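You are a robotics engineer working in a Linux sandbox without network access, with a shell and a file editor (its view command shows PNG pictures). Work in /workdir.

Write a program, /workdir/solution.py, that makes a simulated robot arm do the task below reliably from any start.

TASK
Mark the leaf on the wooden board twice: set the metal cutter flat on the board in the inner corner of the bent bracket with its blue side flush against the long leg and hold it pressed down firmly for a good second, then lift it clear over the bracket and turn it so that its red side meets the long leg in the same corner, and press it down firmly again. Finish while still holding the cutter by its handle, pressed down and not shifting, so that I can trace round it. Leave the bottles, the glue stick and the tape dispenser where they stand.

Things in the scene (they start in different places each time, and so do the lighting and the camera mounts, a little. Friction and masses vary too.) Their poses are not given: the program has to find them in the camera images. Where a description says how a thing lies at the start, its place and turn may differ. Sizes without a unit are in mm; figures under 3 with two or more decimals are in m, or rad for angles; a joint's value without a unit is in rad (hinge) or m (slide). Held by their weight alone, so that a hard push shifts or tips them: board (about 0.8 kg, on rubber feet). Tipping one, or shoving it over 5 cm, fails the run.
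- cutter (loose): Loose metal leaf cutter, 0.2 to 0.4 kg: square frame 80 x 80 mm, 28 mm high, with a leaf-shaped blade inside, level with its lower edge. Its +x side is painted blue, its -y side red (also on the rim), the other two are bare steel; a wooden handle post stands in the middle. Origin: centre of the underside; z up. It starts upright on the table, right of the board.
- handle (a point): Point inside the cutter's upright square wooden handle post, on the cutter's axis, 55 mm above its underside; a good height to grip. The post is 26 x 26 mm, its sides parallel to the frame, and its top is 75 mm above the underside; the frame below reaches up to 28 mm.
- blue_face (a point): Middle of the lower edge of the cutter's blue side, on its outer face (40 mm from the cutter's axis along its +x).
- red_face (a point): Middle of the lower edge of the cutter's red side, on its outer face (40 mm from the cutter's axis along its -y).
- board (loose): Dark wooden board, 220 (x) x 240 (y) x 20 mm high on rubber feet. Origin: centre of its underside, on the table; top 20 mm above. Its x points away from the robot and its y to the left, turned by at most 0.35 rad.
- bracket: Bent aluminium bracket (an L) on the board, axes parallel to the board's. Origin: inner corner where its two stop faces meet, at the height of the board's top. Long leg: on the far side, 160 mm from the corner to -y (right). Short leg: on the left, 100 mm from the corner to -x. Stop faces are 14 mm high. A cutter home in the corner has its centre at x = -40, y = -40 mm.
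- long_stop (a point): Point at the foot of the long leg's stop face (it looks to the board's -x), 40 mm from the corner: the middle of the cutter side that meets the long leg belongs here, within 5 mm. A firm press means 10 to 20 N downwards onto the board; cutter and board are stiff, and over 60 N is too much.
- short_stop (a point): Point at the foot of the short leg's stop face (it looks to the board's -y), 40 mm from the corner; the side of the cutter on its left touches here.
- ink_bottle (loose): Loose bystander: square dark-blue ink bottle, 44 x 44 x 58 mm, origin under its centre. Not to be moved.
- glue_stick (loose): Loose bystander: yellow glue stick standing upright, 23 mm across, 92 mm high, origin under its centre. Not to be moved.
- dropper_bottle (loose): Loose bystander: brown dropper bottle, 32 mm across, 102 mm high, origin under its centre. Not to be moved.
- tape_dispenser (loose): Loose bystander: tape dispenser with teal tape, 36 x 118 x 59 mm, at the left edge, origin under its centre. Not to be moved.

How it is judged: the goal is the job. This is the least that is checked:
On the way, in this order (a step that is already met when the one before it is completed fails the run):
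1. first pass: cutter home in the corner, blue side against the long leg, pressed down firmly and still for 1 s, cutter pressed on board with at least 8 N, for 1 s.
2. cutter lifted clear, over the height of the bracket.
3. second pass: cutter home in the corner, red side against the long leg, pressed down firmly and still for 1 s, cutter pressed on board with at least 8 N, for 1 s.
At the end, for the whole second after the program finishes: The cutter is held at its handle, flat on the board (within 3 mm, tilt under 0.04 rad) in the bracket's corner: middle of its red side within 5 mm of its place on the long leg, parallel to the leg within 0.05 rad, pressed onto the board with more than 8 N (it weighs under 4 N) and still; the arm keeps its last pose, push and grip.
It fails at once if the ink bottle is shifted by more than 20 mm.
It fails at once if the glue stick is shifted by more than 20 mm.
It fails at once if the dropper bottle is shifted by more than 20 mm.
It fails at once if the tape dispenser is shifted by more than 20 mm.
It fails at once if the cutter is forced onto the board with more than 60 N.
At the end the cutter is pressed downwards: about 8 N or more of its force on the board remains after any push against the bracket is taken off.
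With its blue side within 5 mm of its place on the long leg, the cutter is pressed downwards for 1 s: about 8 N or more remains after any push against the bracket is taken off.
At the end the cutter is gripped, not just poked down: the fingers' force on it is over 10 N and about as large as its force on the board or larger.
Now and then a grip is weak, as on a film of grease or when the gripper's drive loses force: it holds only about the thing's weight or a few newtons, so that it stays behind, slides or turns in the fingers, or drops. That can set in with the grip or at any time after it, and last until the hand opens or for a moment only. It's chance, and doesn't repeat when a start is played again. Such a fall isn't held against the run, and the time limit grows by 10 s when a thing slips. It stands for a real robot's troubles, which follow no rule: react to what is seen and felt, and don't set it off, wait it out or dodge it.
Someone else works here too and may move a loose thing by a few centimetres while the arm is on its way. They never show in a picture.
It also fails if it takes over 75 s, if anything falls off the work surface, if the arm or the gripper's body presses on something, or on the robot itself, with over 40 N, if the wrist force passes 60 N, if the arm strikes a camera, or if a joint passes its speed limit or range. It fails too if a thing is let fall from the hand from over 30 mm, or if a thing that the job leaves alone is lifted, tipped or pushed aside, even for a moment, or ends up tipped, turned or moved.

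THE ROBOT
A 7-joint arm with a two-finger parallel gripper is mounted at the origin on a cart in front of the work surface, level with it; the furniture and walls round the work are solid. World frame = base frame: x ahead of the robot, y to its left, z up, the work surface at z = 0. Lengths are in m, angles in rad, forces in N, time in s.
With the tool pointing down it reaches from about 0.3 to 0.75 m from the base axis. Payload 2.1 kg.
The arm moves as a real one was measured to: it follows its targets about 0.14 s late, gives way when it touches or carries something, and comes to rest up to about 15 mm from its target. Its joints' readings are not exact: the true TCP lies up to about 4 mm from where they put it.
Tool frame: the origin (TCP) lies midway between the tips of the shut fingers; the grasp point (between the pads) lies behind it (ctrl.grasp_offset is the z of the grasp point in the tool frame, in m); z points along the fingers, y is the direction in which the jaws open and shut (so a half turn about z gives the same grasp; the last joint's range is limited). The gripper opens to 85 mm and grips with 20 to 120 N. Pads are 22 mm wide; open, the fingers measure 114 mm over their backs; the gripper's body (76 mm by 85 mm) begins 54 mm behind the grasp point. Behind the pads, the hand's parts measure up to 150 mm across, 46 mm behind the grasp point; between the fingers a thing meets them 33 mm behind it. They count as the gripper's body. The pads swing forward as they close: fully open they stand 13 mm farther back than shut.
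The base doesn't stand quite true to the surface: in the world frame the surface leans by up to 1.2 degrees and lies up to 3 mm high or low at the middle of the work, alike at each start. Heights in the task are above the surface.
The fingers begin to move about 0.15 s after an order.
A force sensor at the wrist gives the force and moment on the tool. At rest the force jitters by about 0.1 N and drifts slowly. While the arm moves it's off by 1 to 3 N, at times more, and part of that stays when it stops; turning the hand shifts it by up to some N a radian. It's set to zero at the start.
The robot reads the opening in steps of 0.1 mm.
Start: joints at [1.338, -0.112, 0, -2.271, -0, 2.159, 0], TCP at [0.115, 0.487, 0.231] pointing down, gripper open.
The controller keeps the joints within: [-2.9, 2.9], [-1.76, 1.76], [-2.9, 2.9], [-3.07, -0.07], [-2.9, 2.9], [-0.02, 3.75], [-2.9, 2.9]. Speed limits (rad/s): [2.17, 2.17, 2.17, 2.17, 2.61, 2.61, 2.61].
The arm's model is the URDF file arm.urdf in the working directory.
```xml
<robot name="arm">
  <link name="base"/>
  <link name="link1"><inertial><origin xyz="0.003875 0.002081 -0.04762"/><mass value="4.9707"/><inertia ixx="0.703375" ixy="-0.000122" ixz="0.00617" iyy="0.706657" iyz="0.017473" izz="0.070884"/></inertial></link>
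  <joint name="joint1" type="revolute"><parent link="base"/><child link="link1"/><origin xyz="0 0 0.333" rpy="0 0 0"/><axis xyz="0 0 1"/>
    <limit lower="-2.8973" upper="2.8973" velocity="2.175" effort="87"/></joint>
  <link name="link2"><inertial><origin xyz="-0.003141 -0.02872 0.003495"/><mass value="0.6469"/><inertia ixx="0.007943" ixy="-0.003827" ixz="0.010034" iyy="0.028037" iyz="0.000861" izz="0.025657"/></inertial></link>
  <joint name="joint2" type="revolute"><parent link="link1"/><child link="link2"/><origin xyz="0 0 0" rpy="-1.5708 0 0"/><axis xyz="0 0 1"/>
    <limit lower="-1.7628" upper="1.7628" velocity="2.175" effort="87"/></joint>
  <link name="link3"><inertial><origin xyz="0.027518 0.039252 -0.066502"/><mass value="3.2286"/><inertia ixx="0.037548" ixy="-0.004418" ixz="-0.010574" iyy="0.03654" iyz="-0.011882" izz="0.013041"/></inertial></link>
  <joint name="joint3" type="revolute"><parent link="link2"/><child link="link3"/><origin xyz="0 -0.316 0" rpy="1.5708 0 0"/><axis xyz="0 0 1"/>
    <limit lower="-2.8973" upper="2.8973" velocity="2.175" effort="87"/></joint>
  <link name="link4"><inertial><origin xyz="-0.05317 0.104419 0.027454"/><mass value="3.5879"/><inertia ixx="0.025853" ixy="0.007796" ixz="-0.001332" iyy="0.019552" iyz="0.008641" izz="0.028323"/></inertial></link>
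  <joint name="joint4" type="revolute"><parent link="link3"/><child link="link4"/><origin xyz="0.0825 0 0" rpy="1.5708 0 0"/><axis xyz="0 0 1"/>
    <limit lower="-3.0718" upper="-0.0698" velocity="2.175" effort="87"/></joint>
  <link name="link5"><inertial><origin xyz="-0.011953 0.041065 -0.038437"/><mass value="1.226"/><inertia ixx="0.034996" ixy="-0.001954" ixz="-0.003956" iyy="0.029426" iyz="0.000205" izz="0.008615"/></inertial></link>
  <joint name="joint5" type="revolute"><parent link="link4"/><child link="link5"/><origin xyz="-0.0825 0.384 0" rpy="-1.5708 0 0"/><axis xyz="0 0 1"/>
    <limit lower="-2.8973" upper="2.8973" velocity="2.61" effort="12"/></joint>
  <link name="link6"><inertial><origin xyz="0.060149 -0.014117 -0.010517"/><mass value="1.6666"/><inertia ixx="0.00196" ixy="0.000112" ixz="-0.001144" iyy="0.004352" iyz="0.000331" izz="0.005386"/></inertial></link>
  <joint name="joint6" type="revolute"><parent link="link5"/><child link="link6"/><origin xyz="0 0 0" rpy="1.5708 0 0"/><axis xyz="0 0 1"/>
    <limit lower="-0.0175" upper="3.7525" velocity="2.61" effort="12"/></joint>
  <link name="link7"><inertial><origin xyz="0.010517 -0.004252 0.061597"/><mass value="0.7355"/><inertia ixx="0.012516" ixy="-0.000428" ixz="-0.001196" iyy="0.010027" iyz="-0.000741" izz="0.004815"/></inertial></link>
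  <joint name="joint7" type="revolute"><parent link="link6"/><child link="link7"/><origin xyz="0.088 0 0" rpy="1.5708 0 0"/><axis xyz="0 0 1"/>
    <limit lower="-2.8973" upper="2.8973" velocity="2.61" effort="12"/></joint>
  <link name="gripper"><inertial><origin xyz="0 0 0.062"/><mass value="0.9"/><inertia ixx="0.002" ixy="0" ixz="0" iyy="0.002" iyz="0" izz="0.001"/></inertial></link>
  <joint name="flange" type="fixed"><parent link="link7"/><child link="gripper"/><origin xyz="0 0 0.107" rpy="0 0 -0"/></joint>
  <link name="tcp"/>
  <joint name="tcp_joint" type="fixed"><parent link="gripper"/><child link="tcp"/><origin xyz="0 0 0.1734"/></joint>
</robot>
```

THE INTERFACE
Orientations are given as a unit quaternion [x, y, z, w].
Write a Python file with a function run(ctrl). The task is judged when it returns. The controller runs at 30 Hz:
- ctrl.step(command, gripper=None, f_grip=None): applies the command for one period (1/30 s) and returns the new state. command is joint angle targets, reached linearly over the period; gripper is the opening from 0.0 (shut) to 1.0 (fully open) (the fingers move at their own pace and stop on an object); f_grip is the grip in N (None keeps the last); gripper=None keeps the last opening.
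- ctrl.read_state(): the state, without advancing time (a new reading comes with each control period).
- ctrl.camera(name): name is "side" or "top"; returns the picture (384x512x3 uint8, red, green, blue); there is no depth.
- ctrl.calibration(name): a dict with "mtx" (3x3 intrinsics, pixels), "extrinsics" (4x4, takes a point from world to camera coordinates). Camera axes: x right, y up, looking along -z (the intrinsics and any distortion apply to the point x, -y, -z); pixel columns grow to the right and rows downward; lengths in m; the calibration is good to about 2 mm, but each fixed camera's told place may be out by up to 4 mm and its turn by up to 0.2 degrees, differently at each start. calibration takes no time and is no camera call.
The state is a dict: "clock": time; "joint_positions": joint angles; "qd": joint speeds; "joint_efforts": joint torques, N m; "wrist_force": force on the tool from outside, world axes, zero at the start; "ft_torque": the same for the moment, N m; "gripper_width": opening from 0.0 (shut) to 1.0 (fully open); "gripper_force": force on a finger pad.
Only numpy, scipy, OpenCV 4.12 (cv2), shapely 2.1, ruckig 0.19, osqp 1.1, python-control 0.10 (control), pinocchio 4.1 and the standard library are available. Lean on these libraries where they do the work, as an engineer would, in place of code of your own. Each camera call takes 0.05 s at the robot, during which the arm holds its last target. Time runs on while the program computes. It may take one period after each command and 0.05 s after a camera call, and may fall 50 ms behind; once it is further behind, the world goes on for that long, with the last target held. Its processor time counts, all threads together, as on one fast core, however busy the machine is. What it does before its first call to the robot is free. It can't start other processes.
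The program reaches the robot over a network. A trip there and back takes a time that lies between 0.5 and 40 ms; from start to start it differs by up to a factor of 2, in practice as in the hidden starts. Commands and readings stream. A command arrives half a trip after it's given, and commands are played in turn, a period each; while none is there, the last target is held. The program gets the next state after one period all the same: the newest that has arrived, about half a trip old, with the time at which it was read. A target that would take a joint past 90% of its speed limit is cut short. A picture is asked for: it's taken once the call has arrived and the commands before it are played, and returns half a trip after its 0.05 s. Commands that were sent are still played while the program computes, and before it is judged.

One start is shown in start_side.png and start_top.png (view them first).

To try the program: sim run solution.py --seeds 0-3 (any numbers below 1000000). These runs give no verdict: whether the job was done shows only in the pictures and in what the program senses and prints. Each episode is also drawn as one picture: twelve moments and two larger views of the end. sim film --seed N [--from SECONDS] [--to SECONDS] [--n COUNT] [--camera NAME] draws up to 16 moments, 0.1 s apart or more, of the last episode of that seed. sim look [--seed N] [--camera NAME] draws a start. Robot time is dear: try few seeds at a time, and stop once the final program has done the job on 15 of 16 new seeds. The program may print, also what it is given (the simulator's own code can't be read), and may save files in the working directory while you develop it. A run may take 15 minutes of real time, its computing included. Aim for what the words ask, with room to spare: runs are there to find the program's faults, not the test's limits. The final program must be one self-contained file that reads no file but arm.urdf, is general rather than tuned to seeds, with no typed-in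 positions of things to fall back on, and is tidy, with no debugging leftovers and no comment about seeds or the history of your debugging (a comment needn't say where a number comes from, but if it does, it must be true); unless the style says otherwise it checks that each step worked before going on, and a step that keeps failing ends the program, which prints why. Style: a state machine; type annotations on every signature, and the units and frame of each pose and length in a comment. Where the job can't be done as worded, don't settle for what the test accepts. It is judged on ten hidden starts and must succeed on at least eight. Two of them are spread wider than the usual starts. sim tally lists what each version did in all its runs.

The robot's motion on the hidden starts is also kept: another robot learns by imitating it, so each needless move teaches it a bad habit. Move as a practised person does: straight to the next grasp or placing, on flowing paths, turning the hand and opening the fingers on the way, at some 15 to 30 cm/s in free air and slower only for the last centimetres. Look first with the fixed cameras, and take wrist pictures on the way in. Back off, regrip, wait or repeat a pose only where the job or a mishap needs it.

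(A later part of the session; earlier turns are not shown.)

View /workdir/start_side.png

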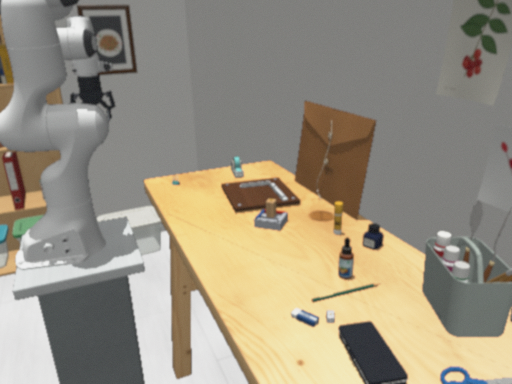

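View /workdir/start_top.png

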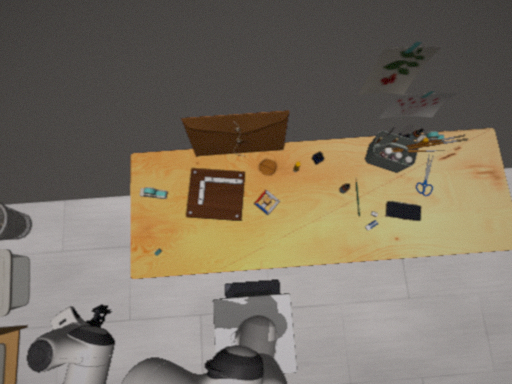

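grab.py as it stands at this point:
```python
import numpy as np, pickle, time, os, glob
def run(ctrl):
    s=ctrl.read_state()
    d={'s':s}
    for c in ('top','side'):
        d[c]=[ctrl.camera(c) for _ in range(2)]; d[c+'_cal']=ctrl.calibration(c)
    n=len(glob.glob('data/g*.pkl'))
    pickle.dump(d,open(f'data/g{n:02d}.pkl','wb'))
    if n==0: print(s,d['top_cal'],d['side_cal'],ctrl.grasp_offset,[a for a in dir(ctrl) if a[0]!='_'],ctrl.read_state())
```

```bash
cd /workdir; cat > solution.py <<'E'
"""Mark the leaf twice: seat the cutter in the bracket's corner and press, blue side first, then red.

Units are m, rad, N, N m and s. Positions, poses, forces and moments are in the world (base) frame
unless a comment names another frame. Picture coordinates are pixels (column, row).
A hand pose is the vector (x, y, z of the TCP, lean about x, lean about y, yaw); with no lean the
fingers point straight down. Its yaw is not wrapped, so it also tells how far joint 7 is wound.
"""
from __future__ import annotations

from collections import deque
from dataclasses import dataclass, field
from enum import Enum, auto
from typing import Any, Callable, Iterator, Sequence

import cv2
import numpy as np
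import pinocchio as pin
from shapely import Polygon, box

Array = np.ndarray
cv2.setNumThreads(1)

DT = 1 / 30  # s, control period
X, Y, Z, LEAN_X, LEAN_Y, YAW = range(6)
PLANAR, SPATIAL = (X, Y, YAW), (X, Y, Z, LEAN_X, LEAN_Y, YAW)

# Sizes of the things, m, each in its own frame.
CUTTER_HALF, CUTTER_HEIGHT, POST_HALF, POST_TOP = 0.040, 0.028, 0.013, 0.075
BOARD_HALF_X, BOARD_HALF_Y, BOARD_TOP = 0.110, 0.120, 0.020
LONG_LEG, SHORT_LEG, STOP_HEIGHT, LEG_WIDTH = 0.160, 0.100, 0.014, 0.022
WORK_AREA = ((0.28, 0.76), (-0.55, 0.50))  # m, the x and y range that is searched

# The hand.
FULL_OPENING, APPROACH_OPENING = 0.085, 0.066  # m between the pads
GRIP_FORCE = 70.0  # N
GRIP_HEIGHT = 0.058  # m, grasp point above the cutter's underside
WRIST_RANGE = 2.6  # rad, the part of joint 7's range that plans may use

# The motion.
SPEED, TURN_SPEED = 0.28, 1.6  # m/s and rad/s in free air
LAND_SPEED, SLIDE_SPEED = 0.025, 0.018  # m/s for the last centimetres
HOVER = 0.080  # m, TCP above its grasp pose at the last look
CARRY_HEIGHT = 0.032  # m, cutter's underside above the board's top while it is carried
LANDING_GAPS = (0.013, 0.010)  # m from each stop face at touchdown, first and second pass
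TURNING_GAP = 0.019  # m from each stop face, where the turning cutter overhangs neither

# The forces, N, between cutter and board.
TOUCH_FORCE, SLIDE_LOAD, STOP_FORCE, KEEP_FORCE, PRESS_FORCE = 4.5, 3.0, 4.0, 1.5, 15.5
BUMP_FORCE = 12.0
PRESS_TIME = 1.4  # s

MAX_MISHAPS = 4  # per state
TIME_LIMIT = 72.0  # s


def turn_z(angle: float) -> Array:
    """Rotation matrix for `angle` (rad) about z."""
    return pin.rpy.rpyToMatrix(0.0, 0.0, float(angle))


def wrap(angle: float) -> float:
    return (angle + np.pi) % (2 * np.pi) - np.pi


def rotation(pose: Array) -> Array:
    """Rotation matrix of a pose vector (x, y, z, lean about x, lean about y, yaw)."""
    return pin.exp3(np.array([pose[LEAN_X], pose[LEAN_Y], 0.0])) @ turn_z(pose[YAW])


def offset(pose: Array, local: Sequence[float], turn: float = 0.0) -> Array:
    """`pose` moved by `local` (m, in its own frame) and turned by `turn` (rad) about its z."""
    return pose + np.r_[rotation(pose) @ np.asarray(local, float), 0.0, 0.0, turn]


def shift(x: float = 0.0, y: float = 0.0, z: float = 0.0, yaw: float = 0.0) -> Array:
    """A pose vector, or a change of one, without lean (m and rad, world axes)."""
    return np.array([x, y, z, 0.0, 0.0, yaw])


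# ------------------------------------------------------------------------------------------ shapes

TABLE_RGB, WOOD_RGB, DARK_RGB = (215, 180, 105), (170, 130, 85), (95, 55, 35)
STEEL_RGB, BLUE_RGB, RED_RGB = (165, 165, 165), (50, 85, 150), (160, 40, 35)


@dataclass
class Shape:
    """Flat faces in a thing's own frame, listed in painting order for a camera above it."""
    ground: Sequence[int]  # rough colour of what it stands on
    by_hue: bool = False  # search for it by hue alone, whatever the brightness
    faces: list[Array] = field(default_factory=list)  # 4 corners each, m, anticlockwise from outside
    colours: list[Sequence[int]] = field(default_factory=list)  # rough colour of each face

    def add(self, faces: Sequence[Array], colours: Sequence[Sequence[int]]) -> Shape:
        self.faces += list(faces)
        self.colours += list(colours)
        return self

    def at(self, pose: Array) -> Array:
        """The faces' corners (m, world) with the thing at `pose`."""
        return np.array(self.faces) @ rotation(pose).T + pose[:3]


def lid(x0: float, x1: float, y0: float, y1: float, z: float) -> Array:
    """A level rectangle that faces up (m)."""
    return np.array([[x0, y0, z], [x1, y0, z], [x1, y1, z], [x0, y1, z]])


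def block(x0: float, x1: float, y0: float, y1: float, z0: float, z1: float) -> list[Array]:
    """The -y, +x, +y, -x and top faces of a box (m)."""
    low, high = lid(x0, x1, y0, y1, z0), lid(x0, x1, y0, y1, z1)
    return [np.array([low[i - 1], low[i], high[i], high[i - 1]]) for i in (1, 2, 3, 0)] + [high]


def cutter_shape() -> Shape:
    out, inner, top = CUTTER_HALF, CUTTER_HALF - 0.010, CUTTER_HEIGHT  # m, cutter frame
    shape = Shape(TABLE_RGB, by_hue=True)
    shape.add([face[::-1] for face in block(-inner, inner, -inner, inner, 0, top)[:4]], [STEEL_RGB] * 4)
    shape.add([lid(-inner, inner, -0.009, 0.009, 0.025)], [STEEL_RGB])  # the bar under the post
    shape.add([lid(-out, out, inner, out, top), lid(-out, -inner, -out, out, top),
               lid(-out, out, -out, -inner, top), lid(inner, out, -out, out, top)],
              [STEEL_RGB, STEEL_RGB, RED_RGB, BLUE_RGB])
    shape.add(block(-out, out, -out, out, 0, top)[:4], [RED_RGB, BLUE_RGB, STEEL_RGB, STEEL_RGB])
    return shape.add(block(-POST_HALF, POST_HALF, -POST_HALF, POST_HALF, top, POST_TOP), [WOOD_RGB] * 5)


def plank_shape() -> Shape:
    faces = block(-BOARD_HALF_X, BOARD_HALF_X, -BOARD_HALF_Y, BOARD_HALF_Y, 0.003, BOARD_TOP)
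    return Shape(TABLE_RGB).add(faces, [DARK_RGB] * 5)


def bracket_shape() -> Shape:
    shape = Shape(DARK_RGB)
    for width, height in ((LEG_WIDTH, 0.003), (0.004, STOP_HEIGHT)):  # m: flat flange, upright wall
        shape.add(block(0, width, -LONG_LEG, 0.002, 0, height), [STEEL_RGB] * 5)
        shape.add(block(-SHORT_LEG, 0.002, 0, width, 0, height), [STEEL_RGB] * 5)
    return shape


def board_shape(corner: Array) -> Shape:
    """Plank and bracket in the bracket's frame; `corner` (m) is that frame's origin in the plank's."""
    plank, bracket = plank_shape(), bracket_shape()
    shape = Shape(TABLE_RGB).add([face - corner for face in plank.faces], plank.colours)
    return shape.add(bracket.faces, bracket.colours)


# ------------------------------------------------------------------------------------------ vision

FINE = 4  # samples per pixel, each way, in a drawing
BLUR = 0.7  # pixels, the cameras' blur
Capsule = tuple[Array, Array, float]  # two ends (m, world) and a radius (m)


class View:
    """One picture with its camera's geometry and a mask of what the robot hides."""

    def __init__(self, name: str, picture: Array, calibration: dict[str, Array],
                 hidden_by: Sequence[Capsule]) -> None:
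        self.name = name
        self.picture = picture
        extrinsics, intrinsics = np.asarray(calibration["extrinsics"]), np.asarray(calibration["mtx"])
        self.matrix = intrinsics @ np.diag([1.0, -1.0, -1.0]) @ extrinsics[:3]
        self.eye = np.linalg.inv(extrinsics)[:3, 3]  # m, world
        self.focal = intrinsics[0, 0]  # pixels
        self.clear = np.ones(picture.shape[:2], np.uint8)
        for capsule in hidden_by:
            self.hide(*capsule)

    def hide(self, start: Array, end: Array, radius: float) -> None:
        width = 2 * radius * self.focal / np.linalg.norm((start + end) / 2 - self.eye)
        first, last = np.rint(self.project(np.array([start, end]))).astype(int).tolist()
        cv2.line(self.clear, first, last, 0, int(width) + 2)

    def project(self, points: Array) -> Array:
        """Pixels of `points` (m, world)."""
        scaled = points @ self.matrix[:, :3].T + self.matrix[:, 3]
        return scaled[..., :2] / scaled[..., 2:]

    def point_at(self, pixel: Array, z: float) -> Array:
        """The point (m, world) at height `z` (m) that shows at `pixel`."""
        ray = np.linalg.solve(self.matrix[:, :3], np.r_[pixel, 1.0])
        return self.eye + ray * (z - self.eye[2]) / ray[2]

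    def window(self, points: Array, margin: int) -> Array:
        """Left, top, width and height (pixels) of the part of the picture round `points`."""
        pixels, size = self.project(points.reshape(-1, 3)), np.array(self.picture.shape[1::-1])
        low = np.clip(pixels.min(0).astype(int) - margin, 0, size - 2)
        high = np.clip(pixels.max(0).astype(int) + margin + 2, low + 2, size)
        return np.r_[low, high - low]

    def cut(self, window: Array) -> tuple[Array, Array]:
        """The colours in `window` and where they are not hidden."""
        area = np.s_[window[1]:window[1] + window[3], window[0]:window[0] + window[2]]
        return self.picture[area].astype(np.float32), self.clear[area].astype(np.float32)

    def draw(self, faces: Array, window: Array) -> Array:
        """A finely sampled drawing: 0 for the ground, 1 + its index where a face shows."""
        normals = np.cross(faces[:, 1] - faces[:, 0], faces[:, 2] - faces[:, 1])
        corners = np.rint(((self.project(faces) - window[:2] + 0.5) * FINE - 0.5) * 16).astype(np.int32)
        labels = np.zeros((window[3] * FINE, window[2] * FINE), np.uint8)
        for index in np.flatnonzero(((self.eye - faces[:, 0]) * normals).sum(1) > 0):
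            cv2.fillConvexPoly(labels, corners[index], int(index) + 1, cv2.LINE_8, 4)
        return labels


def paint(labels: Array, palette: Array) -> Array:
    """The picture that a camera would take of a drawing, with one row of `palette` per label."""
    fine = np.take(palette.astype(np.float32), labels, axis=0)
    return cv2.GaussianBlur(cv2.resize(fine, None, fx=1 / FINE, fy=1 / FINE, interpolation=cv2.INTER_AREA),
                            (0, 0), BLUR)


def coverage(labels: Array, count: int) -> Array:
    """The share that each of `count` labels has in each camera pixel."""
    rows, columns = labels.shape[0] // FINE, labels.shape[1] // FINE
    pixel = (np.arange(rows * FINE) // FINE * columns)[:, None] + np.arange(columns * FINE) // FINE
    shares = np.bincount((pixel * count + labels).ravel(), minlength=rows * columns * count) / FINE ** 2
    return cv2.GaussianBlur(shares.astype(np.float32).reshape(rows, columns, count), (0, 0), BLUR)


def features(colours: Array, by_hue: bool) -> Array:
    """Blueness, redness and, unless `by_hue`, brightness."""
    red, green, blue = np.moveaxis(colours, -1, 0)
    total = red + green + blue + 30
    channels = [(blue - red) / total, (red - green) / total]
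    return np.dstack(channels if by_hue else channels + [0.5 * np.log(total)]).astype(np.float32)


def search(view: View, shape: Shape, guess: Array, reach: Sequence[float],
           turns: Array) -> tuple[Array, float]:
    """The best matching pose within `reach` (m in x and y) and `turns` (rad) of `guess`, and its
    correlation with the picture."""
    radius = np.linalg.norm(np.array(shape.faces)[..., :2], axis=-1).max()
    wide_x, wide_y = np.asarray(reach) + radius
    area = view.window(np.array(block(-wide_x, wide_x, -wide_y, wide_y, -BOARD_TOP, POST_TOP)) + guess[:3], 4)
    colours, clear = view.cut(area)
    seen = features(colours, shape.by_hue)
    seen[clear == 0] = np.median(seen[::3, ::3], axis=(0, 1))
    palette = np.array([shape.ground] + shape.colours)
    best, best_score = guess, -1.0
    for turn in turns:
        pose = guess + shift(yaw=turn)
        faces = shape.at(pose)
        window = view.window(faces, 3)
        pattern = features(paint(view.draw(faces, window), palette), shape.by_hue)
        _, score, _, place = cv2.minMaxLoc(cv2.matchTemplate(seen, pattern, cv2.TM_CCOEFF_NORMED))
        if score > best_score:
            pose[:3] = view.point_at(view.project(pose[:3]) + area[:2] + place - window[:2], pose[Z])
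            best, best_score = pose, score
    return best, best_score


def compare(view: View, shape: Shape, pose: Array, steps: Array) -> tuple[Array, Array]:
    """Picture minus drawing, robustly weighted, and the drawing's change for each of `steps`.

    The faces' colours are fitted to the picture and the ground is filled in from beside the thing,
    so that neither the lighting nor the background needs to be known."""
    faces = shape.at(pose)
    window = view.window(faces, 4)
    colours, clear = view.cut(window)
    shares = coverage(view.draw(faces, window), len(faces) + 1)
    bare = (shares[..., 0] > 0.97) * clear + 1e-4
    ground = cv2.GaussianBlur(colours * bare[..., None], (0, 0), 1.5) / cv2.GaussianBlur(bare, (0, 0), 1.5)[..., None]
    design = (shares[..., 1:] * clear[..., None]).reshape(-1, len(faces))
    rest = (colours - shares[..., :1] * ground).reshape(-1, 3)
    fitted = np.linalg.solve(design.T @ design + 0.1 * np.eye(len(faces)),
                             design.T @ rest + 0.1 * np.array(shape.colours))
    palette = np.block([[np.zeros((1, 3)), np.ones((1, 1))], [fitted, np.zeros((len(faces), 1))]])

    def drawing(at: Array) -> Array:
        painted = paint(view.draw(shape.at(at), window), palette)
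        return painted[..., :3] + painted[..., 3:] * ground

    error = colours - shares[..., 1:] @ fitted - shares[..., :1] * ground
    weight = clear[..., None] / np.sqrt(1 + (error ** 2).sum(-1, keepdims=True) / 30 ** 2)
    slopes = [((drawing(pose + step) - drawing(pose - step)) * weight).ravel() / 2 for step in steps]
    return (error * weight).ravel(), np.array(slopes).T


def refine(views: Sequence[View], shape: Shape, pose: Array, free: Sequence[int] = PLANAR,
           bias: dict[str, Array] | None = None, rounds: int = 6) -> tuple[Array, float]:
    """Gauss-Newton fit of the `free` parts of `pose` to the pictures, and the mean square error left.
    `bias` holds, by camera, the change of pose that its calibration error adds."""
    radius = np.linalg.norm(np.array(shape.faces), axis=-1).max()  # m
    steps = np.diag([0.002] * 3 + [0.003 / radius] * 3)[list(free)]
    for _ in range(rounds):
        parts = [compare(view, shape, pose + (bias[view.name] if bias else 0), steps) for view in views]
        error, slopes = np.concatenate([part[0] for part in parts]), np.vstack([part[1] for part in parts])
        move = np.clip(np.linalg.solve(slopes.T @ slopes + 100 * np.eye(len(free)), slopes.T @ error), -3, 3)
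        pose = pose + move @ steps
        if np.abs(move).max() < 0.2:
            break
    return pose, float(np.mean(error ** 2))


@dataclass
class Thing:
    """A thing that has been found in both cameras and can then be followed in either."""
    shape: Shape
    pose: Array  # m and rad, world
    bias: dict[str, Array]  # by camera: the pose it shows minus `pose`

    def find(self, view: View, guess: Array, reach: float, turn: float) -> tuple[Array, float]:
        """Its pose and match within `reach` (m) and `turn` (rad) of `guess`, at that height."""
        bias = self.bias[view.name]
        turns = np.linspace(-turn, turn, 2 * int(np.ceil(turn / 0.18)) + 1)
        pose, score = search(view, self.shape, guess + bias, (reach, reach), turns)
        return refine([view], self.shape, pose, rounds=4)[0] - bias, score


def find_cutter(top: View, z: float) -> tuple[Array, float]:
    """Rough pose and match of the cutter anywhere in the work area, at height `z` (m)."""
    area, shape = np.array(WORK_AREA), cutter_shape()
    pose, _ = search(top, shape, shift(*area.mean(1), z), np.ptp(area, axis=1) / 2, np.arange(24) * np.pi / 12)
    return search(top, shape, pose, (0.03, 0.03), np.arange(48) * np.pi / 24)


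def find_board(top: View) -> tuple[Shape, Array, float]:
    """The board's shape, the pose of its bracket's corner, and the poorer match of plank and bracket."""
    area, plank, bracket = np.array(WORK_AREA), plank_shape(), bracket_shape()
    pose, plank_score = search(top, plank, shift(*area.mean(1)), np.ptp(area, axis=1) / 2, np.linspace(-0.6, 0.6, 11))
    pose, _ = refine([top], plank, pose, rounds=8)
    corner, bracket_score = search(top, bracket, pose + shift(z=BOARD_TOP), (0.05, 0.05), np.zeros(1))
    corner, _ = refine([top], bracket, corner, free=(X, Y))
    shape = board_shape(rotation(pose).T @ (corner - pose)[:3])
    return shape, refine([top], shape, corner)[0], min(plank_score, bracket_score)


def footprint(pose: Array, outline: Polygon) -> Polygon:
    """`outline` (m, in the frame of `pose`) on the table's plane (m, world)."""
    return Polygon(np.array(outline.exterior.coords) @ turn_z(pose[YAW])[:2, :2].T + pose[:2])


def find_bystanders(top: View, board: Thing, cutter: Thing) -> Array:
    """Points (x, y in m, world) of what stands on the table: dark bottles and the yellow glue stick."""
    grid = np.stack(np.meshgrid(*(np.arange(low, high, 0.004) for low, high in WORK_AREA), [0.05]), -1)[:, :, 0]
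    pixels = top.project(grid).astype(np.float32)
    plan = cv2.remap(top.picture, pixels, None, cv2.INTER_LINEAR)
    ratio = (plan + 1.0) / (cv2.medianBlur(plan, 31) + 1.0)
    standing = (ratio.max(-1) < 0.52) | (ratio[..., 2] < 0.55 * ratio[..., 1])
    known = 1 - top.clear
    for thing in (board, cutter):
        outline = cv2.convexHull(top.project(thing.shape.at(thing.pose)).reshape(-1, 2).astype(np.int32))
        cv2.fillConvexPoly(known, outline, 1)
        cv2.polylines(known, [outline], True, 1, 7)
    standing &= cv2.remap(known, pixels, None, cv2.INTER_NEAREST) == 0
    return grid[cv2.morphologyEx(standing.astype(np.uint8), cv2.MORPH_OPEN, np.ones((2, 2))) > 0][:, :2]


# --------------------------------------------------------------------------------------------- arm

# The arm's servo, as fitted to its joint torques: a spring and damper on the joints, another on the
# flange, and dry friction in each joint (N m).
JOINT_STIFFNESS, JOINT_DAMPING = np.diag([40.0, 30, 50, 25, 35, 25, 10]), np.diag([4.0, 6, 5, 5, 3, 2, 1])
FLANGE_STIFFNESS, FLANGE_DAMPING = np.diag([400.0] * 3 + [15.0] * 3), np.diag([37.0] * 3 + [2.0] * 3)
JOINT_FRICTION = np.array([1.05, 1.35, 0.55, 0.75, 0.85, 0.35, 0.38])
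SENSOR_LEVER = 0.2804  # m from the TCP back to the point about which the wrist moment is given
POINTING_DOWN = np.diag([1.0, -1.0, -1.0])


def ramp_integral(time: float, ramp: float) -> float:
    """Integral of a speed that rises smoothly from 0 to 1 between times 0 and `ramp` (s)."""
    if time >= ramp:
        return time - ramp / 2
    return ramp * ((time / ramp) ** 3 - (time / ramp) ** 4 / 2) if time > 0 else 0.0


@dataclass
class Stroke:
    """One smooth part of a motion. Strokes that overlap in time add up to a flowing path."""
    change: Array  # of the hand pose, m and rad
    start: float  # s
    duration: float  # s
    ramps: tuple[float, float]  # s, to speed up and to slow down
    bow: Array  # m, sideways swing at half way

    def done(self, time: float) -> Array:
        """The part of the change that is made by `time`."""
        time, (up, down) = min(time - self.start, self.duration), self.ramps
        way = ramp_integral(time, up) - ramp_integral(time - self.duration + down, down)
        share = way / (self.duration - (up + down) / 2)
        return self.change * share + self.bow * 4 * share * (1 - share)


def travel_time(change: Array) -> float:
    """Time (s) for a change of hand pose in free air."""
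    cruise = max(np.linalg.norm(change[:3]) / SPEED, np.linalg.norm(change[3:]) / TURN_SPEED)
    return cruise + float(np.clip(np.sqrt(0.35 * cruise), 0.2, 0.5))


class Arm:
    """Leads the soft arm along a reference pose and lets it push with a chosen wrench."""

    def __init__(self, ctrl: Any, model: pin.Model) -> None:
        self.ctrl, self.model, self.data = ctrl, model, model.createData()
        self.tcp, self.flange = model.getFrameId("tcp"), model.getFrameId("gripper")
        self.state = ctrl.read_state()
        self.q = np.array(self.state["joint_positions"])  # rad, the reference's joint angles
        self.history = deque([self.q] * 3, maxlen=3)
        self.reference = shift(yaw=self.q[0] - self.q[6])  # hand pose
        self.reference = self.pose
        self.velocity = np.zeros(6)  # of the reference, m/s and rad/s
        self.strokes: list[Stroke] = []
        self.time = 0.0  # s of motion commanded so far
        self.trim = np.zeros(7)  # N m, learnt correction of the joint torques
        self.friction = np.zeros(7)  # N m, fed forward
        self.inertia = np.zeros(7)  # N m, fed forward
        self.push = np.zeros(6)  # force (N) and moment (N m) that the hand exerts at the TCP
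        self.weight = 0.0  # N, carried
        self.in_contact = False
        self.opening = FULL_OPENING  # m, as ordered
        self.wrenches = deque([np.zeros(6)], maxlen=14)  # sensed force and moment, newest last
        self.poses = deque([self.pose], maxlen=14)  # measured hand poses, newest last

    @property
    def pose(self) -> Array:
        """The measured hand pose."""
        pin.framesForwardKinematics(self.model, self.data, np.array(self.state["joint_positions"]))
        tcp = self.data.oMf[self.tcp]
        turned = pin.log3(tcp.rotation @ POINTING_DOWN @ turn_z(-self.reference[YAW]))
        return np.r_[tcp.translation, turned[:2], self.reference[YAW] + turned[2]]

    @property
    def goal(self) -> Array:
        """The hand pose at which the strokes will end."""
        return self.reference + sum(stroke.change - stroke.done(self.time) for stroke in self.strokes)

    @property
    def time_left(self) -> float:
        return max((stroke.start + stroke.duration - self.time for stroke in self.strokes), default=0.0)

    @property
    def width(self) -> float:
        """Distance (m) between the pads."""
        return self.state["gripper_width"] * FULL_OPENING

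    def wrench(self, count: int = 2) -> Array:
        """Mean of the last `count` readings of force (N) and moment (N m)."""
        return np.mean(list(self.wrenches)[-count:], axis=0)

    def earlier_wrench(self) -> Array:
        """The usual reading shortly before the last few."""
        return np.median(list(self.wrenches)[:-3] or [self.wrenches[0]], axis=0)

    def drift(self, count: int = 3) -> Array:
        """Measured velocity of the hand pose (m/s and rad/s) over the last `count` periods."""
        return (self.poses[-1] - self.poses[-1 - count]) / (count * DT)

    def add(self, change: Array, delay: float = 0.0, duration: float | None = None,
            ramps: tuple[float, float] | None = None, bow: Array | None = None) -> float:
        """Add a stroke that starts in `delay` s; returns in how many s it ends."""
        duration = duration or travel_time(change)
        ramps = ramps or (min(duration / 2, 0.5),) * 2
        self.strokes.append(Stroke(change, self.time + delay, duration, ramps, np.zeros(6) if bow is None else bow))
        return delay + duration

    def brake(self) -> None:
        self.strokes = []
        self.add(self.velocity * 0.15, duration=0.3, ramps=(0.0, 0.3))

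    def stop(self, pose: Array) -> None:
        """Drop the strokes and put the reference at `pose`, where the hand has been stopped."""
        self.strokes, self.reference = [], pose.copy()
        self.q = self.solve(pose)
        self.history.extend([self.q] * 3)

    def jacobian(self, q: Array, frame: int) -> Array:
        return pin.computeFrameJacobian(self.model, self.data, q, frame, pin.LOCAL_WORLD_ALIGNED).copy()

    def solve(self, pose: Array) -> Array:
        """Joint angles for a hand pose near the reference, with the elbow kept upright."""
        q, wanted = self.q.copy(), rotation(pose) @ POINTING_DOWN
        for _ in range(3):
            jacobian = self.jacobian(q, self.tcp)
            tcp = pin.updateFramePlacement(self.model, self.data, self.tcp)
            error = np.r_[pose[:3] - tcp.translation, pin.log3(wanted @ tcp.rotation.T), -q[2]]
            q += np.linalg.solve(np.vstack([jacobian, np.eye(7)[2]]), error)
        return q

    def tick(self) -> None:
        """Run one control period."""
        step = sum((stroke.done(self.time + DT) - stroke.done(self.time) for stroke in self.strokes), np.zeros(6))
        self.time += DT
        self.strokes = [stroke for stroke in self.strokes if stroke.start + stroke.duration > self.time]
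        self.reference, self.velocity = self.reference + step, step / DT
        self.q = q = self.solve(self.reference)
        speed = (q - self.history[-1]) / DT
        acceleration = (speed - (self.history[-1] - self.history[-2]) / DT) / DT
        error = self.history[-2] - self.state["joint_positions"]  # the reading is about two periods old
        self.history.append(q)

        flange = self.jacobian(q, self.flange)
        stiffness = JOINT_STIFFNESS + flange.T @ FLANGE_STIFFNESS @ flange
        damping = JOINT_DAMPING + flange.T @ FLANGE_DAMPING @ flange
        if not self.in_contact:
            self.trim += 2.0 * DT * stiffness @ error / (1 + (np.linalg.norm(self.velocity[:3]) / 0.1) ** 2)
            self.trim = np.clip(self.trim, -2 * JOINT_FRICTION, 2 * JOINT_FRICTION)
        wanted_speed = speed + (1.0 if self.in_contact else 3.0) * error
        self.friction += 0.5 * (0.8 * JOINT_FRICTION * np.tanh(wanted_speed / 0.012) - self.friction)
        mass = pin.crba(self.model, self.data, q)
        self.inertia += 0.6 * (mass @ np.clip(acceleration, -5, 5) - self.inertia)
        load = self.jacobian(q, self.tcp).T @ (self.push + shift(z=self.weight))
        torque = damping @ speed + self.inertia + self.friction + self.trim + load

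        self.state = self.ctrl.step(q + np.linalg.solve(stiffness, torque), self.opening / FULL_OPENING, GRIP_FORCE)
        self.wrenches.append(np.r_[self.state["wrist_force"], self.state["ft_torque"]])
        self.poses.append(self.pose)

    def capsules(self) -> list[Capsule]:
        """The robot's rough body, to mask it in pictures."""
        pin.framesForwardKinematics(self.model, self.data, np.array(self.state["joint_positions"]))
        tcp = self.data.oMf[self.tcp]
        joints = [self.data.oMi[index].translation.copy() for index in (2, 4, 6, 7)]
        body = [(start, end, 0.085) for start, end in zip(joints, joints[1:])]
        body += [(joints[-1], tcp.act(np.array([0, 0, -0.19])), 0.06),
                 (tcp.act(np.array([0, 0, -0.19])), tcp.act(np.array([0, 0, -0.105])), 0.045)]
        for side in (-1, 1):  # tip, heel and knuckle of a finger, m, tool frame
            pad = side * (self.width / 2 + 0.006)
            tip, heel, knuckle = (tcp.act(np.array([0, y, z])) for y, z in
                                  ((pad, -0.012), (pad, -0.045), (pad + side * 0.02, -0.075)))
            body += [(tip, heel, 0.012), (heel, knuckle, 0.02)]
        return body

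    def look(self, name: str) -> View:
        picture = self.ctrl.camera(name)
        self.state = self.ctrl.read_state()
        return View(name, picture, self.ctrl.calibration(name), self.capsules())


# --------------------------------------------------------------------------------------------- job

class State(Enum):
    SURVEY = auto()
    REACH = auto()
    GRIP = auto()
    CARRY = auto()
    SEAT = auto()
    PRESS = auto()
    RELEASE = auto()
    RELOCATE = auto()
    DONE = auto()


class Mishap(Exception):
    """A step did not work; the job goes on at `remedy`."""

    def __init__(self, reason: str, remedy: State) -> None:
        super().__init__(reason)
        self.remedy = remedy


class GiveUp(Exception):
    """The job cannot be finished."""


class Job:
    """The state machine. Each state's method returns the next state or raises a Mishap."""
    board: Thing  # its pose is that of the bracket's inner corner
    cutter: Thing  # its pose is where it was last seen resting
    bystanders: Array  # x, y points, m

    def __init__(self, ctrl: Any, model: pin.Model) -> None:
        self.arm = Arm(ctrl, model)
        self.tcp_height = GRIP_HEIGHT + ctrl.grasp_offset  # m, TCP above the gripped cutter's underside
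        self.passes = 0  # presses done
        self.hand_turn = 0.0  # rad, the hand's yaw minus the cutter's
        self.felt = np.zeros(6)  # m, where the hand felt the corner minus where it was seen
        self.rest_z = 0.0  # m, TCP height at which the held cutter stands on the board
        self.extra_gap = 0.0  # m, added to the landing gap after a landing on the bracket
        self.tare = np.zeros(6)  # wrist reading with the cutter hanging free

    def run(self) -> None:
        steps: dict[State, Callable[[], State]] = {
            State.SURVEY: self.survey, State.REACH: self.reach, State.GRIP: self.grip,
            State.CARRY: self.carry, State.SEAT: self.seat, State.PRESS: self.press,
            State.RELEASE: self.release, State.RELOCATE: self.relocate}
        mishaps = dict.fromkeys(State, 0)
        state = State.SURVEY
        try:
            while state is not State.DONE:
                try:
                    state = steps[state]()
                except Mishap as mishap:
                    self.report(f"{state.name}: {mishap}")
                    mishaps[state] += 1
                    if mishaps[state] > MAX_MISHAPS:
                        raise GiveUp(f"{state.name} keeps failing: {mishap}") from mishap
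                    state = mishap.remedy
        except GiveUp as reason:
            self.report(f"giving up: {reason}")

    def report(self, text: str) -> None:
        print(f"{self.arm.state['clock']:5.1f} s  {text}")

    # ---- helpers

    def ticks(self, duration: float) -> Iterator[float]:
        """Run the arm for `duration` s, yielding the time gone by after each period."""
        for count in range(1, int(np.ceil(duration / DT)) + 1):
            if self.arm.state["clock"] > TIME_LIMIT:
                raise GiveUp("out of time")
            self.arm.tick()
            yield count * DT

    def glide(self, duration: float, holding: bool = False) -> None:
        """Follow the strokes through free air for `duration` s."""
        for _ in self.ticks(duration):
            if holding:
                self.check_hold()
            if np.linalg.norm((self.arm.wrench() - self.arm.earlier_wrench())[:3]) > BUMP_FORCE:
                self.arm.stop(self.arm.pose)
                raise Mishap("bumped into something", State.RELOCATE)

    def check_hold(self) -> None:
        if self.arm.width < 2 * POST_HALF - 0.006:
            self.arm.brake()
            raise Mishap("the cutter has slipped out of the hand", State.RELOCATE)

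    def home(self, gap: float = 0.0) -> Array:
        """The cutter's pose for the present pass, `gap` (m) away from both stop faces."""
        return offset(self.board.pose, (-CUTTER_HALF - gap, -CUTTER_HALF - gap, 0), self.passes * np.pi / 2)

    def wrist_turn(self, hand: Array) -> float:
        """Roughly joint 7's angle (rad) at a hand pose."""
        return np.arctan2(hand[Y], hand[X]) - hand[YAW]

    def placing_pose(self, hand: Array, hand_turn: float, gap: float) -> Array:
        """The hand pose, nearest in yaw to `hand`, that holds the cutter at `home(gap)` and leaves
        joint 7 room for the turn that is still to come."""
        home = self.home(gap) + shift(z=self.tcp_height, yaw=hand_turn)
        home[YAW] = hand[YAW] + wrap(home[YAW] - hand[YAW])
        options = [home + shift(yaw=winding * 2 * np.pi) for winding in (0, -1, 1)]
        return min(options, key=self.overwind)

    def overwind(self, hand: Array) -> float:
        """How far (rad) joint 7 would pass its range in the passes left, placing with `hand`."""
        turns = [self.wrist_turn(hand) - quarter * np.pi / 2 for quarter in range(2 - self.passes)]
        return max(max(np.abs(turns)) - WRIST_RANGE, 0.0)

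    def clearance(self, points: Array) -> Array:
        """Distance (m) from each of `points` (x, y in m) to the nearest bystander."""
        return np.linalg.norm(points[:, None] - self.bystanders, axis=-1).min(1, initial=1.0)

    def grasp_pose(self) -> Array:
        """The hand pose on the handle that needs least turning and keeps the jaws off bystanders."""
        now, centred = self.arm.goal, offset(self.cutter.pose, (0, 0, self.tcp_height))
        centred[YAW] = now[YAW] + wrap(centred[YAW] - now[YAW])

        def cost(hand: Array) -> float:
            placing = self.placing_pose(hand, hand[YAW] - self.cutter.pose[YAW], 0.0)
            knuckles = np.array([offset(hand, (0, y, 0))[:2] for y in (-0.055, 0.055)])
            return (0.5 * abs(self.wrist_turn(hand) - self.wrist_turn(now)) + abs(placing[YAW] - hand[YAW])
                    + 100 * (self.overwind(placing) + max(abs(self.wrist_turn(hand)) - WRIST_RANGE, 0.0))
                    + 60 * max(0.065 - self.clearance(knuckles).min(), 0.0))

        return min((centred + shift(yaw=quarter * np.pi / 2) for quarter in range(-4, 5)), key=cost)

    def detour(self, start: Array, end: Array, room: float) -> Array:
        """The least sideways bow (m) of the way between two hand poses that keeps `room` (m) from
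        the bystanders and stays out of the robot's near field."""
        way = (end - start)[:2]
        if np.linalg.norm(way) < 0.05:
            return np.zeros(6)
        across, share = np.array([-way[1], way[0]]) / np.linalg.norm(way), np.linspace(0, 1, 25)[:, None]

        def cost(bow: float) -> float:
            path = start[:2] + share * way + 4 * share * (1 - share) * bow * across
            crowding = np.maximum(room - self.clearance(path), 0) + np.maximum(0.35 - np.linalg.norm(path, axis=1), 0)
            return 10 * np.mean(crowding ** 2) + 0.1 * bow ** 2

        return shift(*across * min(np.linspace(-0.15, 0.15, 31), key=cost))

    def level_under(self, cutter: Array) -> float | None:
        """Height (m) of the table or board if the cutter at this pose stands wholly on one of them."""
        outline = footprint(cutter, box(-0.034, -0.034, 0.034, 0.034))
        plank = Polygon(self.board.shape.at(self.board.pose)[4, :, :2])
        legs = box(0, -LONG_LEG, LEG_WIDTH, 0).union(box(-SHORT_LEG, 0, LEG_WIDTH, LEG_WIDTH))
        if not outline.intersects(plank):
            return 0.0
        if plank.contains(outline) and not outline.intersects(footprint(self.board.pose, legs)):
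            return BOARD_TOP
        return None

    def cutter_in_hand(self) -> Array:
        """The cutter's pose if it sits in the hand as it was gripped."""
        return offset(self.arm.pose, (0, 0, -self.tcp_height), -self.hand_turn)

    def follow_board(self, view: View) -> None:
        """Take up the board's new pose if the picture shows that it has been moved."""
        pose, score = self.board.find(view, self.board.pose, 0.07, 0.18)
        change = pose - self.board.pose
        self.report(f"DBG board {view.name} {np.round(change*1e3,1)} {score:.2f}")
        if score > 0.5 and (np.linalg.norm(change[:2]) > 0.005 or abs(change[YAW]) > 0.025):
            self.report(f"the board has moved by {1000 * np.linalg.norm(change[:2]):.0f} mm")
            self.board.pose = pose

    # ---- states

    def survey(self) -> State:
        """Find board, cutter and bystanders, and learn how the two cameras disagree."""
        top, side = self.arm.look("top"), self.arm.look("side")
        shape, corner, board_score = find_board(top)
        rough, cutter_score = find_cutter(top, 0.0)
        self.report(f"DBG scores {board_score:.2f} {cutter_score:.2f}")
        if min(board_score, cutter_score) < 0.45:
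            raise Mishap("board or cutter not found", State.SURVEY)
        cutter = cutter_shape()
        things = []
        for outline, pose in ((shape, corner), (cutter, refine([top], cutter, rough)[0])):
            from_side, _ = search(side, outline, pose, (0.02, 0.02), np.zeros(1))
            things.append(Thing(outline, pose, {"top": np.zeros(6), "side": refine([side], outline, from_side)[0] - pose}))
        self.board, self.cutter = things
        self.bystanders = find_bystanders(top, self.board, self.cutter)

        # The side camera is as good as the top one across its line of sight, but poor along it.
        sight = (self.cutter.pose[:3] - side.eye) / np.linalg.norm(self.cutter.pose[:3] - side.eye)
        trust = np.eye(2) - np.outer(sight[:2], sight[:2])
        correction = shift(*np.linalg.solve(np.eye(2) + trust, trust @ self.cutter.bias["side"][:2]))
        for thing in things:
            thing.pose = thing.pose + correction
            thing.bias = {name: bias - correction for name, bias in thing.bias.items()}
        self.report(f"DBG {np.round(self.board.pose,4)} {np.round(self.cutter.pose,4)} {np.round(self.cutter.bias['side']*1e3,1)} {np.round(self.board.bias['side']*1e3,1)}")
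        return State.REACH

    def reach(self) -> State:
        """Swing over the handle, check on the way that it is still there, and come down round it."""
        arm = self.arm
        arm.opening = APPROACH_OPENING
        grasp = self.grasp_pose()
        hover = offset(grasp, (0, 0, HOVER))
        way = hover - arm.goal
        arrival = arm.add(way * [1, 1, 0, 1, 1, 1], bow=self.detour(arm.goal, hover, 0.0))
        arm.add(way * [0, 0, 1, 0, 0, 0], duration=max(arrival, travel_time(way[Z] * np.eye(6)[Z])))
        self.glide(arm.time_left - 0.15)

        pose, score = self.cutter.find(arm.look("side"), self.cutter.pose, 0.08, 0.5)
        self.report(f"DBG hover {np.round((pose-self.cutter.pose)*1e3,1)} {score:.2f}")
        if score < 0.45:
            raise Mishap("the cutter is not where it was", State.RELOCATE)
        moved, delay = pose - self.cutter.pose, 0.0
        if np.linalg.norm(moved[:2]) > 0.004 or abs(moved[YAW]) > 0.1:
            self.report(f"the cutter has moved by {1000 * np.linalg.norm(moved[:2]):.0f} mm")
            self.cutter.pose = pose
            grasp = self.grasp_pose()
            delay = max(arm.add(offset(grasp, (0, 0, HOVER)) - arm.goal) - 0.35, 0.0)
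        self.hand_turn = wrap(grasp[YAW] - self.cutter.pose[YAW])
        self.glide(arm.add(grasp - arm.goal, delay, 0.85) - 0.1)
        return State.GRIP

    def grip(self) -> State:
        """Close on the handle and check the grip by width, force and picture."""
        arm = self.arm
        arm.opening = 0.0
        for _ in self.ticks(0.2):
            pass
        self.tare = arm.wrench(4)
        self.follow_board(arm.look("top"))
        for _ in self.ticks(1.5):
            arm.in_contact = arm.width < 2 * POST_HALF + 0.012
            if arm.state["gripper_force"] > 0.6 * GRIP_FORCE:
                break
        self.report(f"DBG grip {arm.width:.4f} {arm.state['gripper_force']:.1f} err {np.round((arm.pose-arm.reference)*1e3,1)}")
        if abs(arm.width - 2 * POST_HALF) > 0.005:
            raise Mishap(f"closed to {1000 * arm.width:.0f} mm, not on the handle", State.RELEASE)
        if arm.state["gripper_force"] < 0.4 * GRIP_FORCE:
            raise Mishap("the grip is weak", State.RELEASE)
        pose, score = self.cutter.find(arm.look("side"), self.cutter.pose, 0.03, 0.0)
        self.report(f"DBG inhand {np.round((pose-self.cutter_in_hand())*1e3,1)} moved {np.round((pose-self.cutter.pose)*1e3,1)} {score:.2f}")
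        if np.linalg.norm((pose - self.cutter_in_hand())[:2]) > 0.011:
            raise Mishap("the handle is gripped off centre", State.RELEASE)
        self.rest_z = arm.pose[Z] + BOARD_TOP - self.cutter.pose[Z]

        away = self.cutter.pose - self.home()
        if np.linalg.norm(away[:2]) < 0.03 and abs(wrap(away[YAW])) < 0.15 and np.abs(away[Z:YAW]).max() < 0.003:
            self.tare = self.tare - shift(z=3.0)
            arm.weight = 3.0
            return State.SEAT
        return State.CARRY

    def carry(self) -> State:
        """Lift the cutter over the bracket, turn it, and set it down just short of the corner."""
        arm = self.arm
        start, gap = arm.goal, LANDING_GAPS[self.passes] + self.extra_gap
        over = self.placing_pose(start, self.hand_turn, max(gap, self.passes * TURNING_GAP)) + self.felt
        way = (over - start) * [1, 1, 0, 1, 1, 1]
        rise = max(self.rest_z + CARRY_HEIGHT - start[Z], 0.015)
        lifted = arm.add(shift(z=rise), duration=0.45 + 4 * rise)
        if np.linalg.norm(way[:2]) < 0.05:  # out of the corner while lifting, then turn
            arm.add(way * [1, 1, 0, 0, 0, 0], duration=lifted + 0.2)
            arm.add(way * [0, 0, 0, 1, 1, 1], 0.7 * lifted)
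        else:
            bow = self.detour(start, over, 0.115)
            arm.add(way, 0.55 * lifted, travel_time(way) + np.linalg.norm(bow), bow=bow)
        push, arm.weight = arm.push + shift(z=arm.weight - 3.0), 3.0
        for time in self.ticks(lifted):
            arm.push, arm.in_contact = push * max(1 - time / 0.2, 0.0), time < 0.3
            self.check_hold()
        self.glide(arm.time_left - 0.2, holding=True)

        if self.passes == 0 or np.linalg.norm(way[:2]) >= 0.05:
            side = arm.look("side")
            held = self.cutter_in_hand()
            side.hide(held[:3] + [0, 0, 0.01], held[:3] + [0, 0, 0.02], 0.05)
            self.follow_board(side)
        landing = self.placing_pose(arm.goal, self.hand_turn, gap) + self.felt
        aside = (landing - arm.goal) * [1, 1, 0, 1, 1, 1]
        delay = arm.add(aside, duration=max(travel_time(aside), 0.6)) - 0.6
        arm.add(shift(z=self.rest_z + 0.021 - arm.goal[Z]), delay, 0.5)
        arm.add(shift(z=-0.045), delay, 0.045 / LAND_SPEED + 0.2, (0.2, 0.2))
        for _ in self.ticks(arm.time_left):
            self.check_hold()
            if min(arm.wrenches[-1][Z], arm.wrenches[-2][Z]) - arm.earlier_wrench()[Z] > TOUCH_FORCE:
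                break
        self.tare = arm.earlier_wrench()
        return self.touch_down(np.r_[arm.reference[:2], arm.pose[Z], arm.reference[3:]])

    def touch_down(self, pose: Array) -> State:
        """Stop at the hand pose `pose` and judge by its height what the cutter has met."""
        arm = self.arm
        arm.stop(pose)
        arm.in_contact = True
        early = pose[Z] - self.rest_z
        self.report(f"DBG touch {early*1e3:.1f} z {pose[Z]:.4f} tare {np.round(self.tare,2)} err {np.round((arm.pose-arm.reference)*1e3,1)}")
        if early > 0.008:
            held = self.cutter_in_hand()
            seen, _ = self.cutter.find(arm.look("side"), shift(*held[:2], BOARD_TOP, held[YAW]), 0.05, 0.0)
            if self.level_under(seen) != BOARD_TOP or np.linalg.norm((seen - held)[:2]) > 0.015:
                self.extra_gap += 0.01
                raise Mishap("set down on the bracket", State.CARRY)
            raise Mishap("the cutter has slid down in the fingers", State.RELEASE)
        if early < -0.007:
            raise Mishap("the fingers have slid down the handle", State.RELEASE)
        self.rest_z = pose[Z]
        return State.SEAT

    def contact(self, count: int = 2) -> tuple[Array, Array]:
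        """The force (N) of the cutter on the board, in the board's axes, and where on the cutter's
        underside it bears (x, y in m from its middle, world axes)."""
        wrench = self.arm.wrench(count) - self.tare
        lever = rotation(self.arm.poses[-1]) @ [0, 0, -SENSOR_LEVER - self.tcp_height]
        moment = wrench[3:] - np.cross(lever, wrench[:3])
        return -turn_z(-self.board.pose[YAW]) @ wrench[:3], np.array([-moment[1], moment[0]]) / max(wrench[Z], 5.0)

    def check_grip(self) -> None:
        """While the cutter stands on the board: it must still be held, and at the same height."""
        self.check_hold()
        if self.arm.poses[-1][Z] < self.rest_z - 0.004:
            raise Mishap("the fingers are sliding down the handle", State.RELEASE)
        if self.arm.state["gripper_force"] < 0.3 * GRIP_FORCE:
            raise Mishap("the grip has gone weak", State.RELEASE)

    def exert(self, force: Array) -> None:
        """Push with `force` (N, board axes) at the middle of the cutter's underside."""
        force = turn_z(self.board.pose[YAW]) @ force
        self.arm.push = np.r_[force, np.cross([0, 0, -self.tcp_height], force)]

    def seat(self) -> State:
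        """Slide the lightly loaded cutter into the corner until both stops are felt."""
        arm, axes = self.arm, turn_z(self.board.pose[YAW])
        start = arm.pose
        seated, load = np.zeros(2, bool), SLIDE_LOAD

        def slide() -> None:
            direction = axes[:, :2] @ ~seated
            ramp = 0.0 if seated.any() else 0.15
            arm.add(shift(*direction * SLIDE_SPEED * 4), duration=4.0, ramps=(ramp, 0.0))

        aligned = self.placing_pose(arm.reference, self.hand_turn, 0.0)
        arm.add(shift(yaw=aligned[YAW] - arm.reference[YAW]), duration=0.4)
        slide()
        for time in self.ticks(3.0):
            self.check_grip()
            force, _ = self.contact()
            load = np.clip(load + 2.0 * DT * (SLIDE_LOAD + force[Z]), -2.0, 8.0)
            speed = (axes.T @ arm.drift()[:3])[:2]
            stopped = ~seated & (force[:2] > STOP_FORCE) & (speed < 0.3 * SLIDE_SPEED) & (time > 0.3)
            if stopped.any():
                seated |= stopped
                lead = axes.T @ (arm.reference - arm.poses[-1])[:3] * np.r_[seated, 0]
                arm.stop(np.r_[arm.reference[:3] - axes @ lead, 0, 0, aligned[YAW]])
                if not seated.all():
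                    slide()
            self.exert(np.r_[KEEP_FORCE * seated, -load])
            if seated.all():
                self.report(f"DBG seated {np.round(axes.T@(arm.pose-start)[:3]*1e3,1)} err {np.round((arm.pose-arm.reference)*1e3,1)}")
                return State.PRESS
        raise Mishap("the corner was not felt", State.RELEASE)

    def press(self) -> State:
        """Press down firmly and evenly, and hold still."""
        arm = self.arm
        wanted = np.array([KEEP_FORCE, KEEP_FORCE, -PRESS_FORCE])  # N, board axes
        trim, lean = np.zeros(3), np.zeros(2)
        anchor, held, checked = arm.pose, 0.0, False
        for time in self.ticks(7.0):
            self.check_grip()
            force, bearing = self.contact(4)
            ramp = min(time / 0.4, 1.0)
            if time > 0.5:
                error = wanted - force
                trim = np.clip(trim + 3.0 * DT * (error - np.clip(error, -0.7, 0.7)), -8, 8)
                lean = np.clip(lean + 40 * DT * (bearing - np.clip(bearing, -0.022, 0.022)), -2, 2)
            self.exert(np.r_[wanted[:2], -SLIDE_LOAD - ramp * (PRESS_FORCE - SLIDE_LOAD)] + trim)
            arm.push[3:5] += [lean[1], -lean[0]]

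            moved = np.abs(arm.poses[-1] - anchor)
            firm = 11.5 < -force[Z] < 19.5 and np.abs(force[:2]).max() < 4.5
            if firm and moved[:3].max() < 0.001 and moved[3:].max() < 0.01:
                held += DT
            else:
                anchor, held = arm.poses[-1], 0.0
            if held > 0.6 and not checked:
                self.check_home()
                checked = True
            if held > PRESS_TIME:
                break
        else:
            raise Mishap("the press does not settle", State.RELEASE)

        self.report(f"pass {self.passes + 1} pressed with {-force[Z]:.1f} N  DBG {np.round(force,1)} cop {np.round(bearing*1e3)} pose {np.round(arm.pose,4)} lean {np.round(lean,2)}")
        self.felt = (arm.pose - self.home()) * [1, 1, 0, 0, 0, 0]
        self.report(f"DBG felt {np.round(self.felt[:2]*1e3,1)}")
        self.rest_z, self.extra_gap = arm.pose[Z], 0.0
        self.passes += 1
        return State.DONE if self.passes == 2 else State.CARRY

    def check_home(self) -> None:
        """See in the side picture that the cutter is in the corner, the right way round."""
        side, home = self.arm.look("side"), self.home()
        cutter = Thing(self.cutter.shape, home, self.board.bias)
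        seen, score = cutter.find(side, home, 0.03, 0.0)
        side.hide(home[:3] + [0, 0, 0.01], home[:3] + [0, 0, 0.02], 0.05)
        corner, _ = self.board.find(side, self.board.pose, 0.02, 0.0)
        self.report(f"DBG home {np.round((seen-home)*1e3,1)} {score:.2f} board {np.round((corner-self.board.pose)*1e3,1)}")

    def release(self) -> State:
        """Let go of the standing cutter and put the fingers round the handle afresh."""
        arm = self.arm
        held = self.cutter_in_hand()
        self.let_go()
        self.glide(0.3)
        if not self.spot_cutter(held, 0.05, 0.35):
            return State.RELOCATE
        grasp = self.grasp_pose()
        way = grasp - arm.goal
        if np.linalg.norm(way[:2]) > 0.016 or abs(way[YAW]) > 0.35:
            self.rise()
            return State.REACH
        self.hand_turn = wrap(grasp[YAW] - self.cutter.pose[YAW])
        self.glide(arm.add(way, duration=0.5))
        return State.GRIP

    def let_go(self) -> None:
        arm = self.arm
        if not arm.strokes or arm.in_contact:
            arm.stop(arm.pose)
        arm.push, arm.weight, arm.opening = np.zeros(6), 0.0, APPROACH_OPENING
        for _ in self.ticks(0.4):
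            pass
        arm.in_contact = False

    def rise(self) -> None:
        """Go straight up until the fingers clear a handle that stands on the board."""
        rise = max(BOARD_TOP + self.tcp_height + HOVER - self.arm.goal[Z], 0.0)
        for _ in self.ticks(self.arm.add(shift(z=rise))):
            pass

    def spot_cutter(self, near: Array, reach: float, turn: float) -> bool:
        """Look from the side for the cutter standing flat within `reach` (m) and `turn` (rad) of `near`."""
        side = self.arm.look("side")
        for level in (0.0, BOARD_TOP):
            pose, score = self.cutter.find(side, shift(*near[:2], level, near[YAW]), reach, turn)
            self.report(f"DBG spot {np.round(pose,4)} {score:.2f} {self.level_under(pose)}")
            if score > 0.55 and self.level_under(pose) == level:
                self.cutter.pose = pose
                return True
        return False

    def relocate(self) -> State:
        """Find the cutter again; if the side camera is not enough, clear the top camera's view."""
        arm = self.arm
        self.let_go()
        self.rise()
        if self.spot_cutter(self.cutter_in_hand(), 0.1, 0.7):
            return State.REACH
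        now = arm.goal
        bearing = np.arctan2(now[Y], now[X])
        swing = min(0.6, 1.2 - bearing)
        aside = shift(0.45 * np.cos(bearing + swing), 0.45 * np.sin(bearing + swing), 0.2, now[YAW] + swing)
        self.glide(arm.add(aside - now))
        top, side = arm.look("top"), arm.look("side")
        rough, score = find_cutter(top, BOARD_TOP / 2)
        if score < 0.45:
            raise Mishap("the cutter is not to be seen upright", State.RELOCATE)
        top_only = refine([top], self.cutter.shape, rough)[0] - self.cutter.bias["top"]
        fits = [refine([top, side], self.cutter.shape, np.r_[top.point_at(top.project(top_only[:3]), z), top_only[3:]],
                       SPATIAL, self.cutter.bias, rounds=10) for z in (0.0, 0.013, 0.026)]
        pose = min(fits, key=lambda fit: fit[1])[0]
        self.report(f"DBG fits {[(np.round(p,3),round(e,1)) for p,e in fits]}")
        top.hide(pose[:3], pose[:3] + [0, 0, 0.02], 0.05)
        self.follow_board(top)
        if np.linalg.norm(pose[LEAN_X:YAW]) < 0.08:
            pose[Z:YAW] = BOARD_TOP * (pose[Z] > BOARD_TOP / 2), 0.0, 0.0
        self.cutter.pose = pose
        return State.REACH


def run(ctrl: Any) -> None:
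    Job(ctrl, pin.buildModelFromUrdf("arm.urdf")).run()
E
cat > offl.py <<'E'
import solution as S, numpy as np, pickle, glob, time, pinocchio as pin, cv2
np.set_printoptions(suppress=True,linewidth=200)
M=pin.buildModelFromUrdf('arm.urdf')
class C:
    grasp_offset=-.0187
    def __init__(s,d):s.d=d
    def read_state(s):return s.d['s']
    def camera(s,n):return s.d[n][0]
    def calibration(s,n):return s.d[n+'_cal']
for f in sorted(glob.glob('data/g*.pkl')):
    d=pickle.load(open(f,'rb'));j=S.Job(C(d),M);t=time.process_time();j.survey();t1=time.process_time()
    v=S.View('side',d['side'][1],d['side_cal'],[])
    p,sc=j.cutter.find(v,j.cutter.pose+S.shift(.03,-.03,0,.25),.08,.5);t2=time.process_time()
    b,sb=j.board.find(v,j.board.pose+S.shift(.03,-.03,0,.1),.07,.18);t3=time.process_time()
    g=j.grasp_pose();pl=j.placing_pose(g,g[5]-j.cutter.pose[5],0)
    print('   ',np.round([t1-t,t2-t1,t3-t2],3),np.round((p-j.cutter.pose)[[0,1,5]]*1e3,1),round(sc,2),np.round((b-j.board.pose)[[0,1,5]]*1e3,1),round(sb,2),np.round(j.board.shape.faces[4][0]*1e3+[110,120,0],1),round(j.wrist_turn(g),2),round(j.wrist_turn(pl),2),j.detour(g,pl,.115)[:2].round(2),j.detour(j.arm.goal,g,0)[:2].round(2),j.clearance(g[None,:2]).round(3))
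E
OMP_NUM_THREADS=1 python offl.py
```

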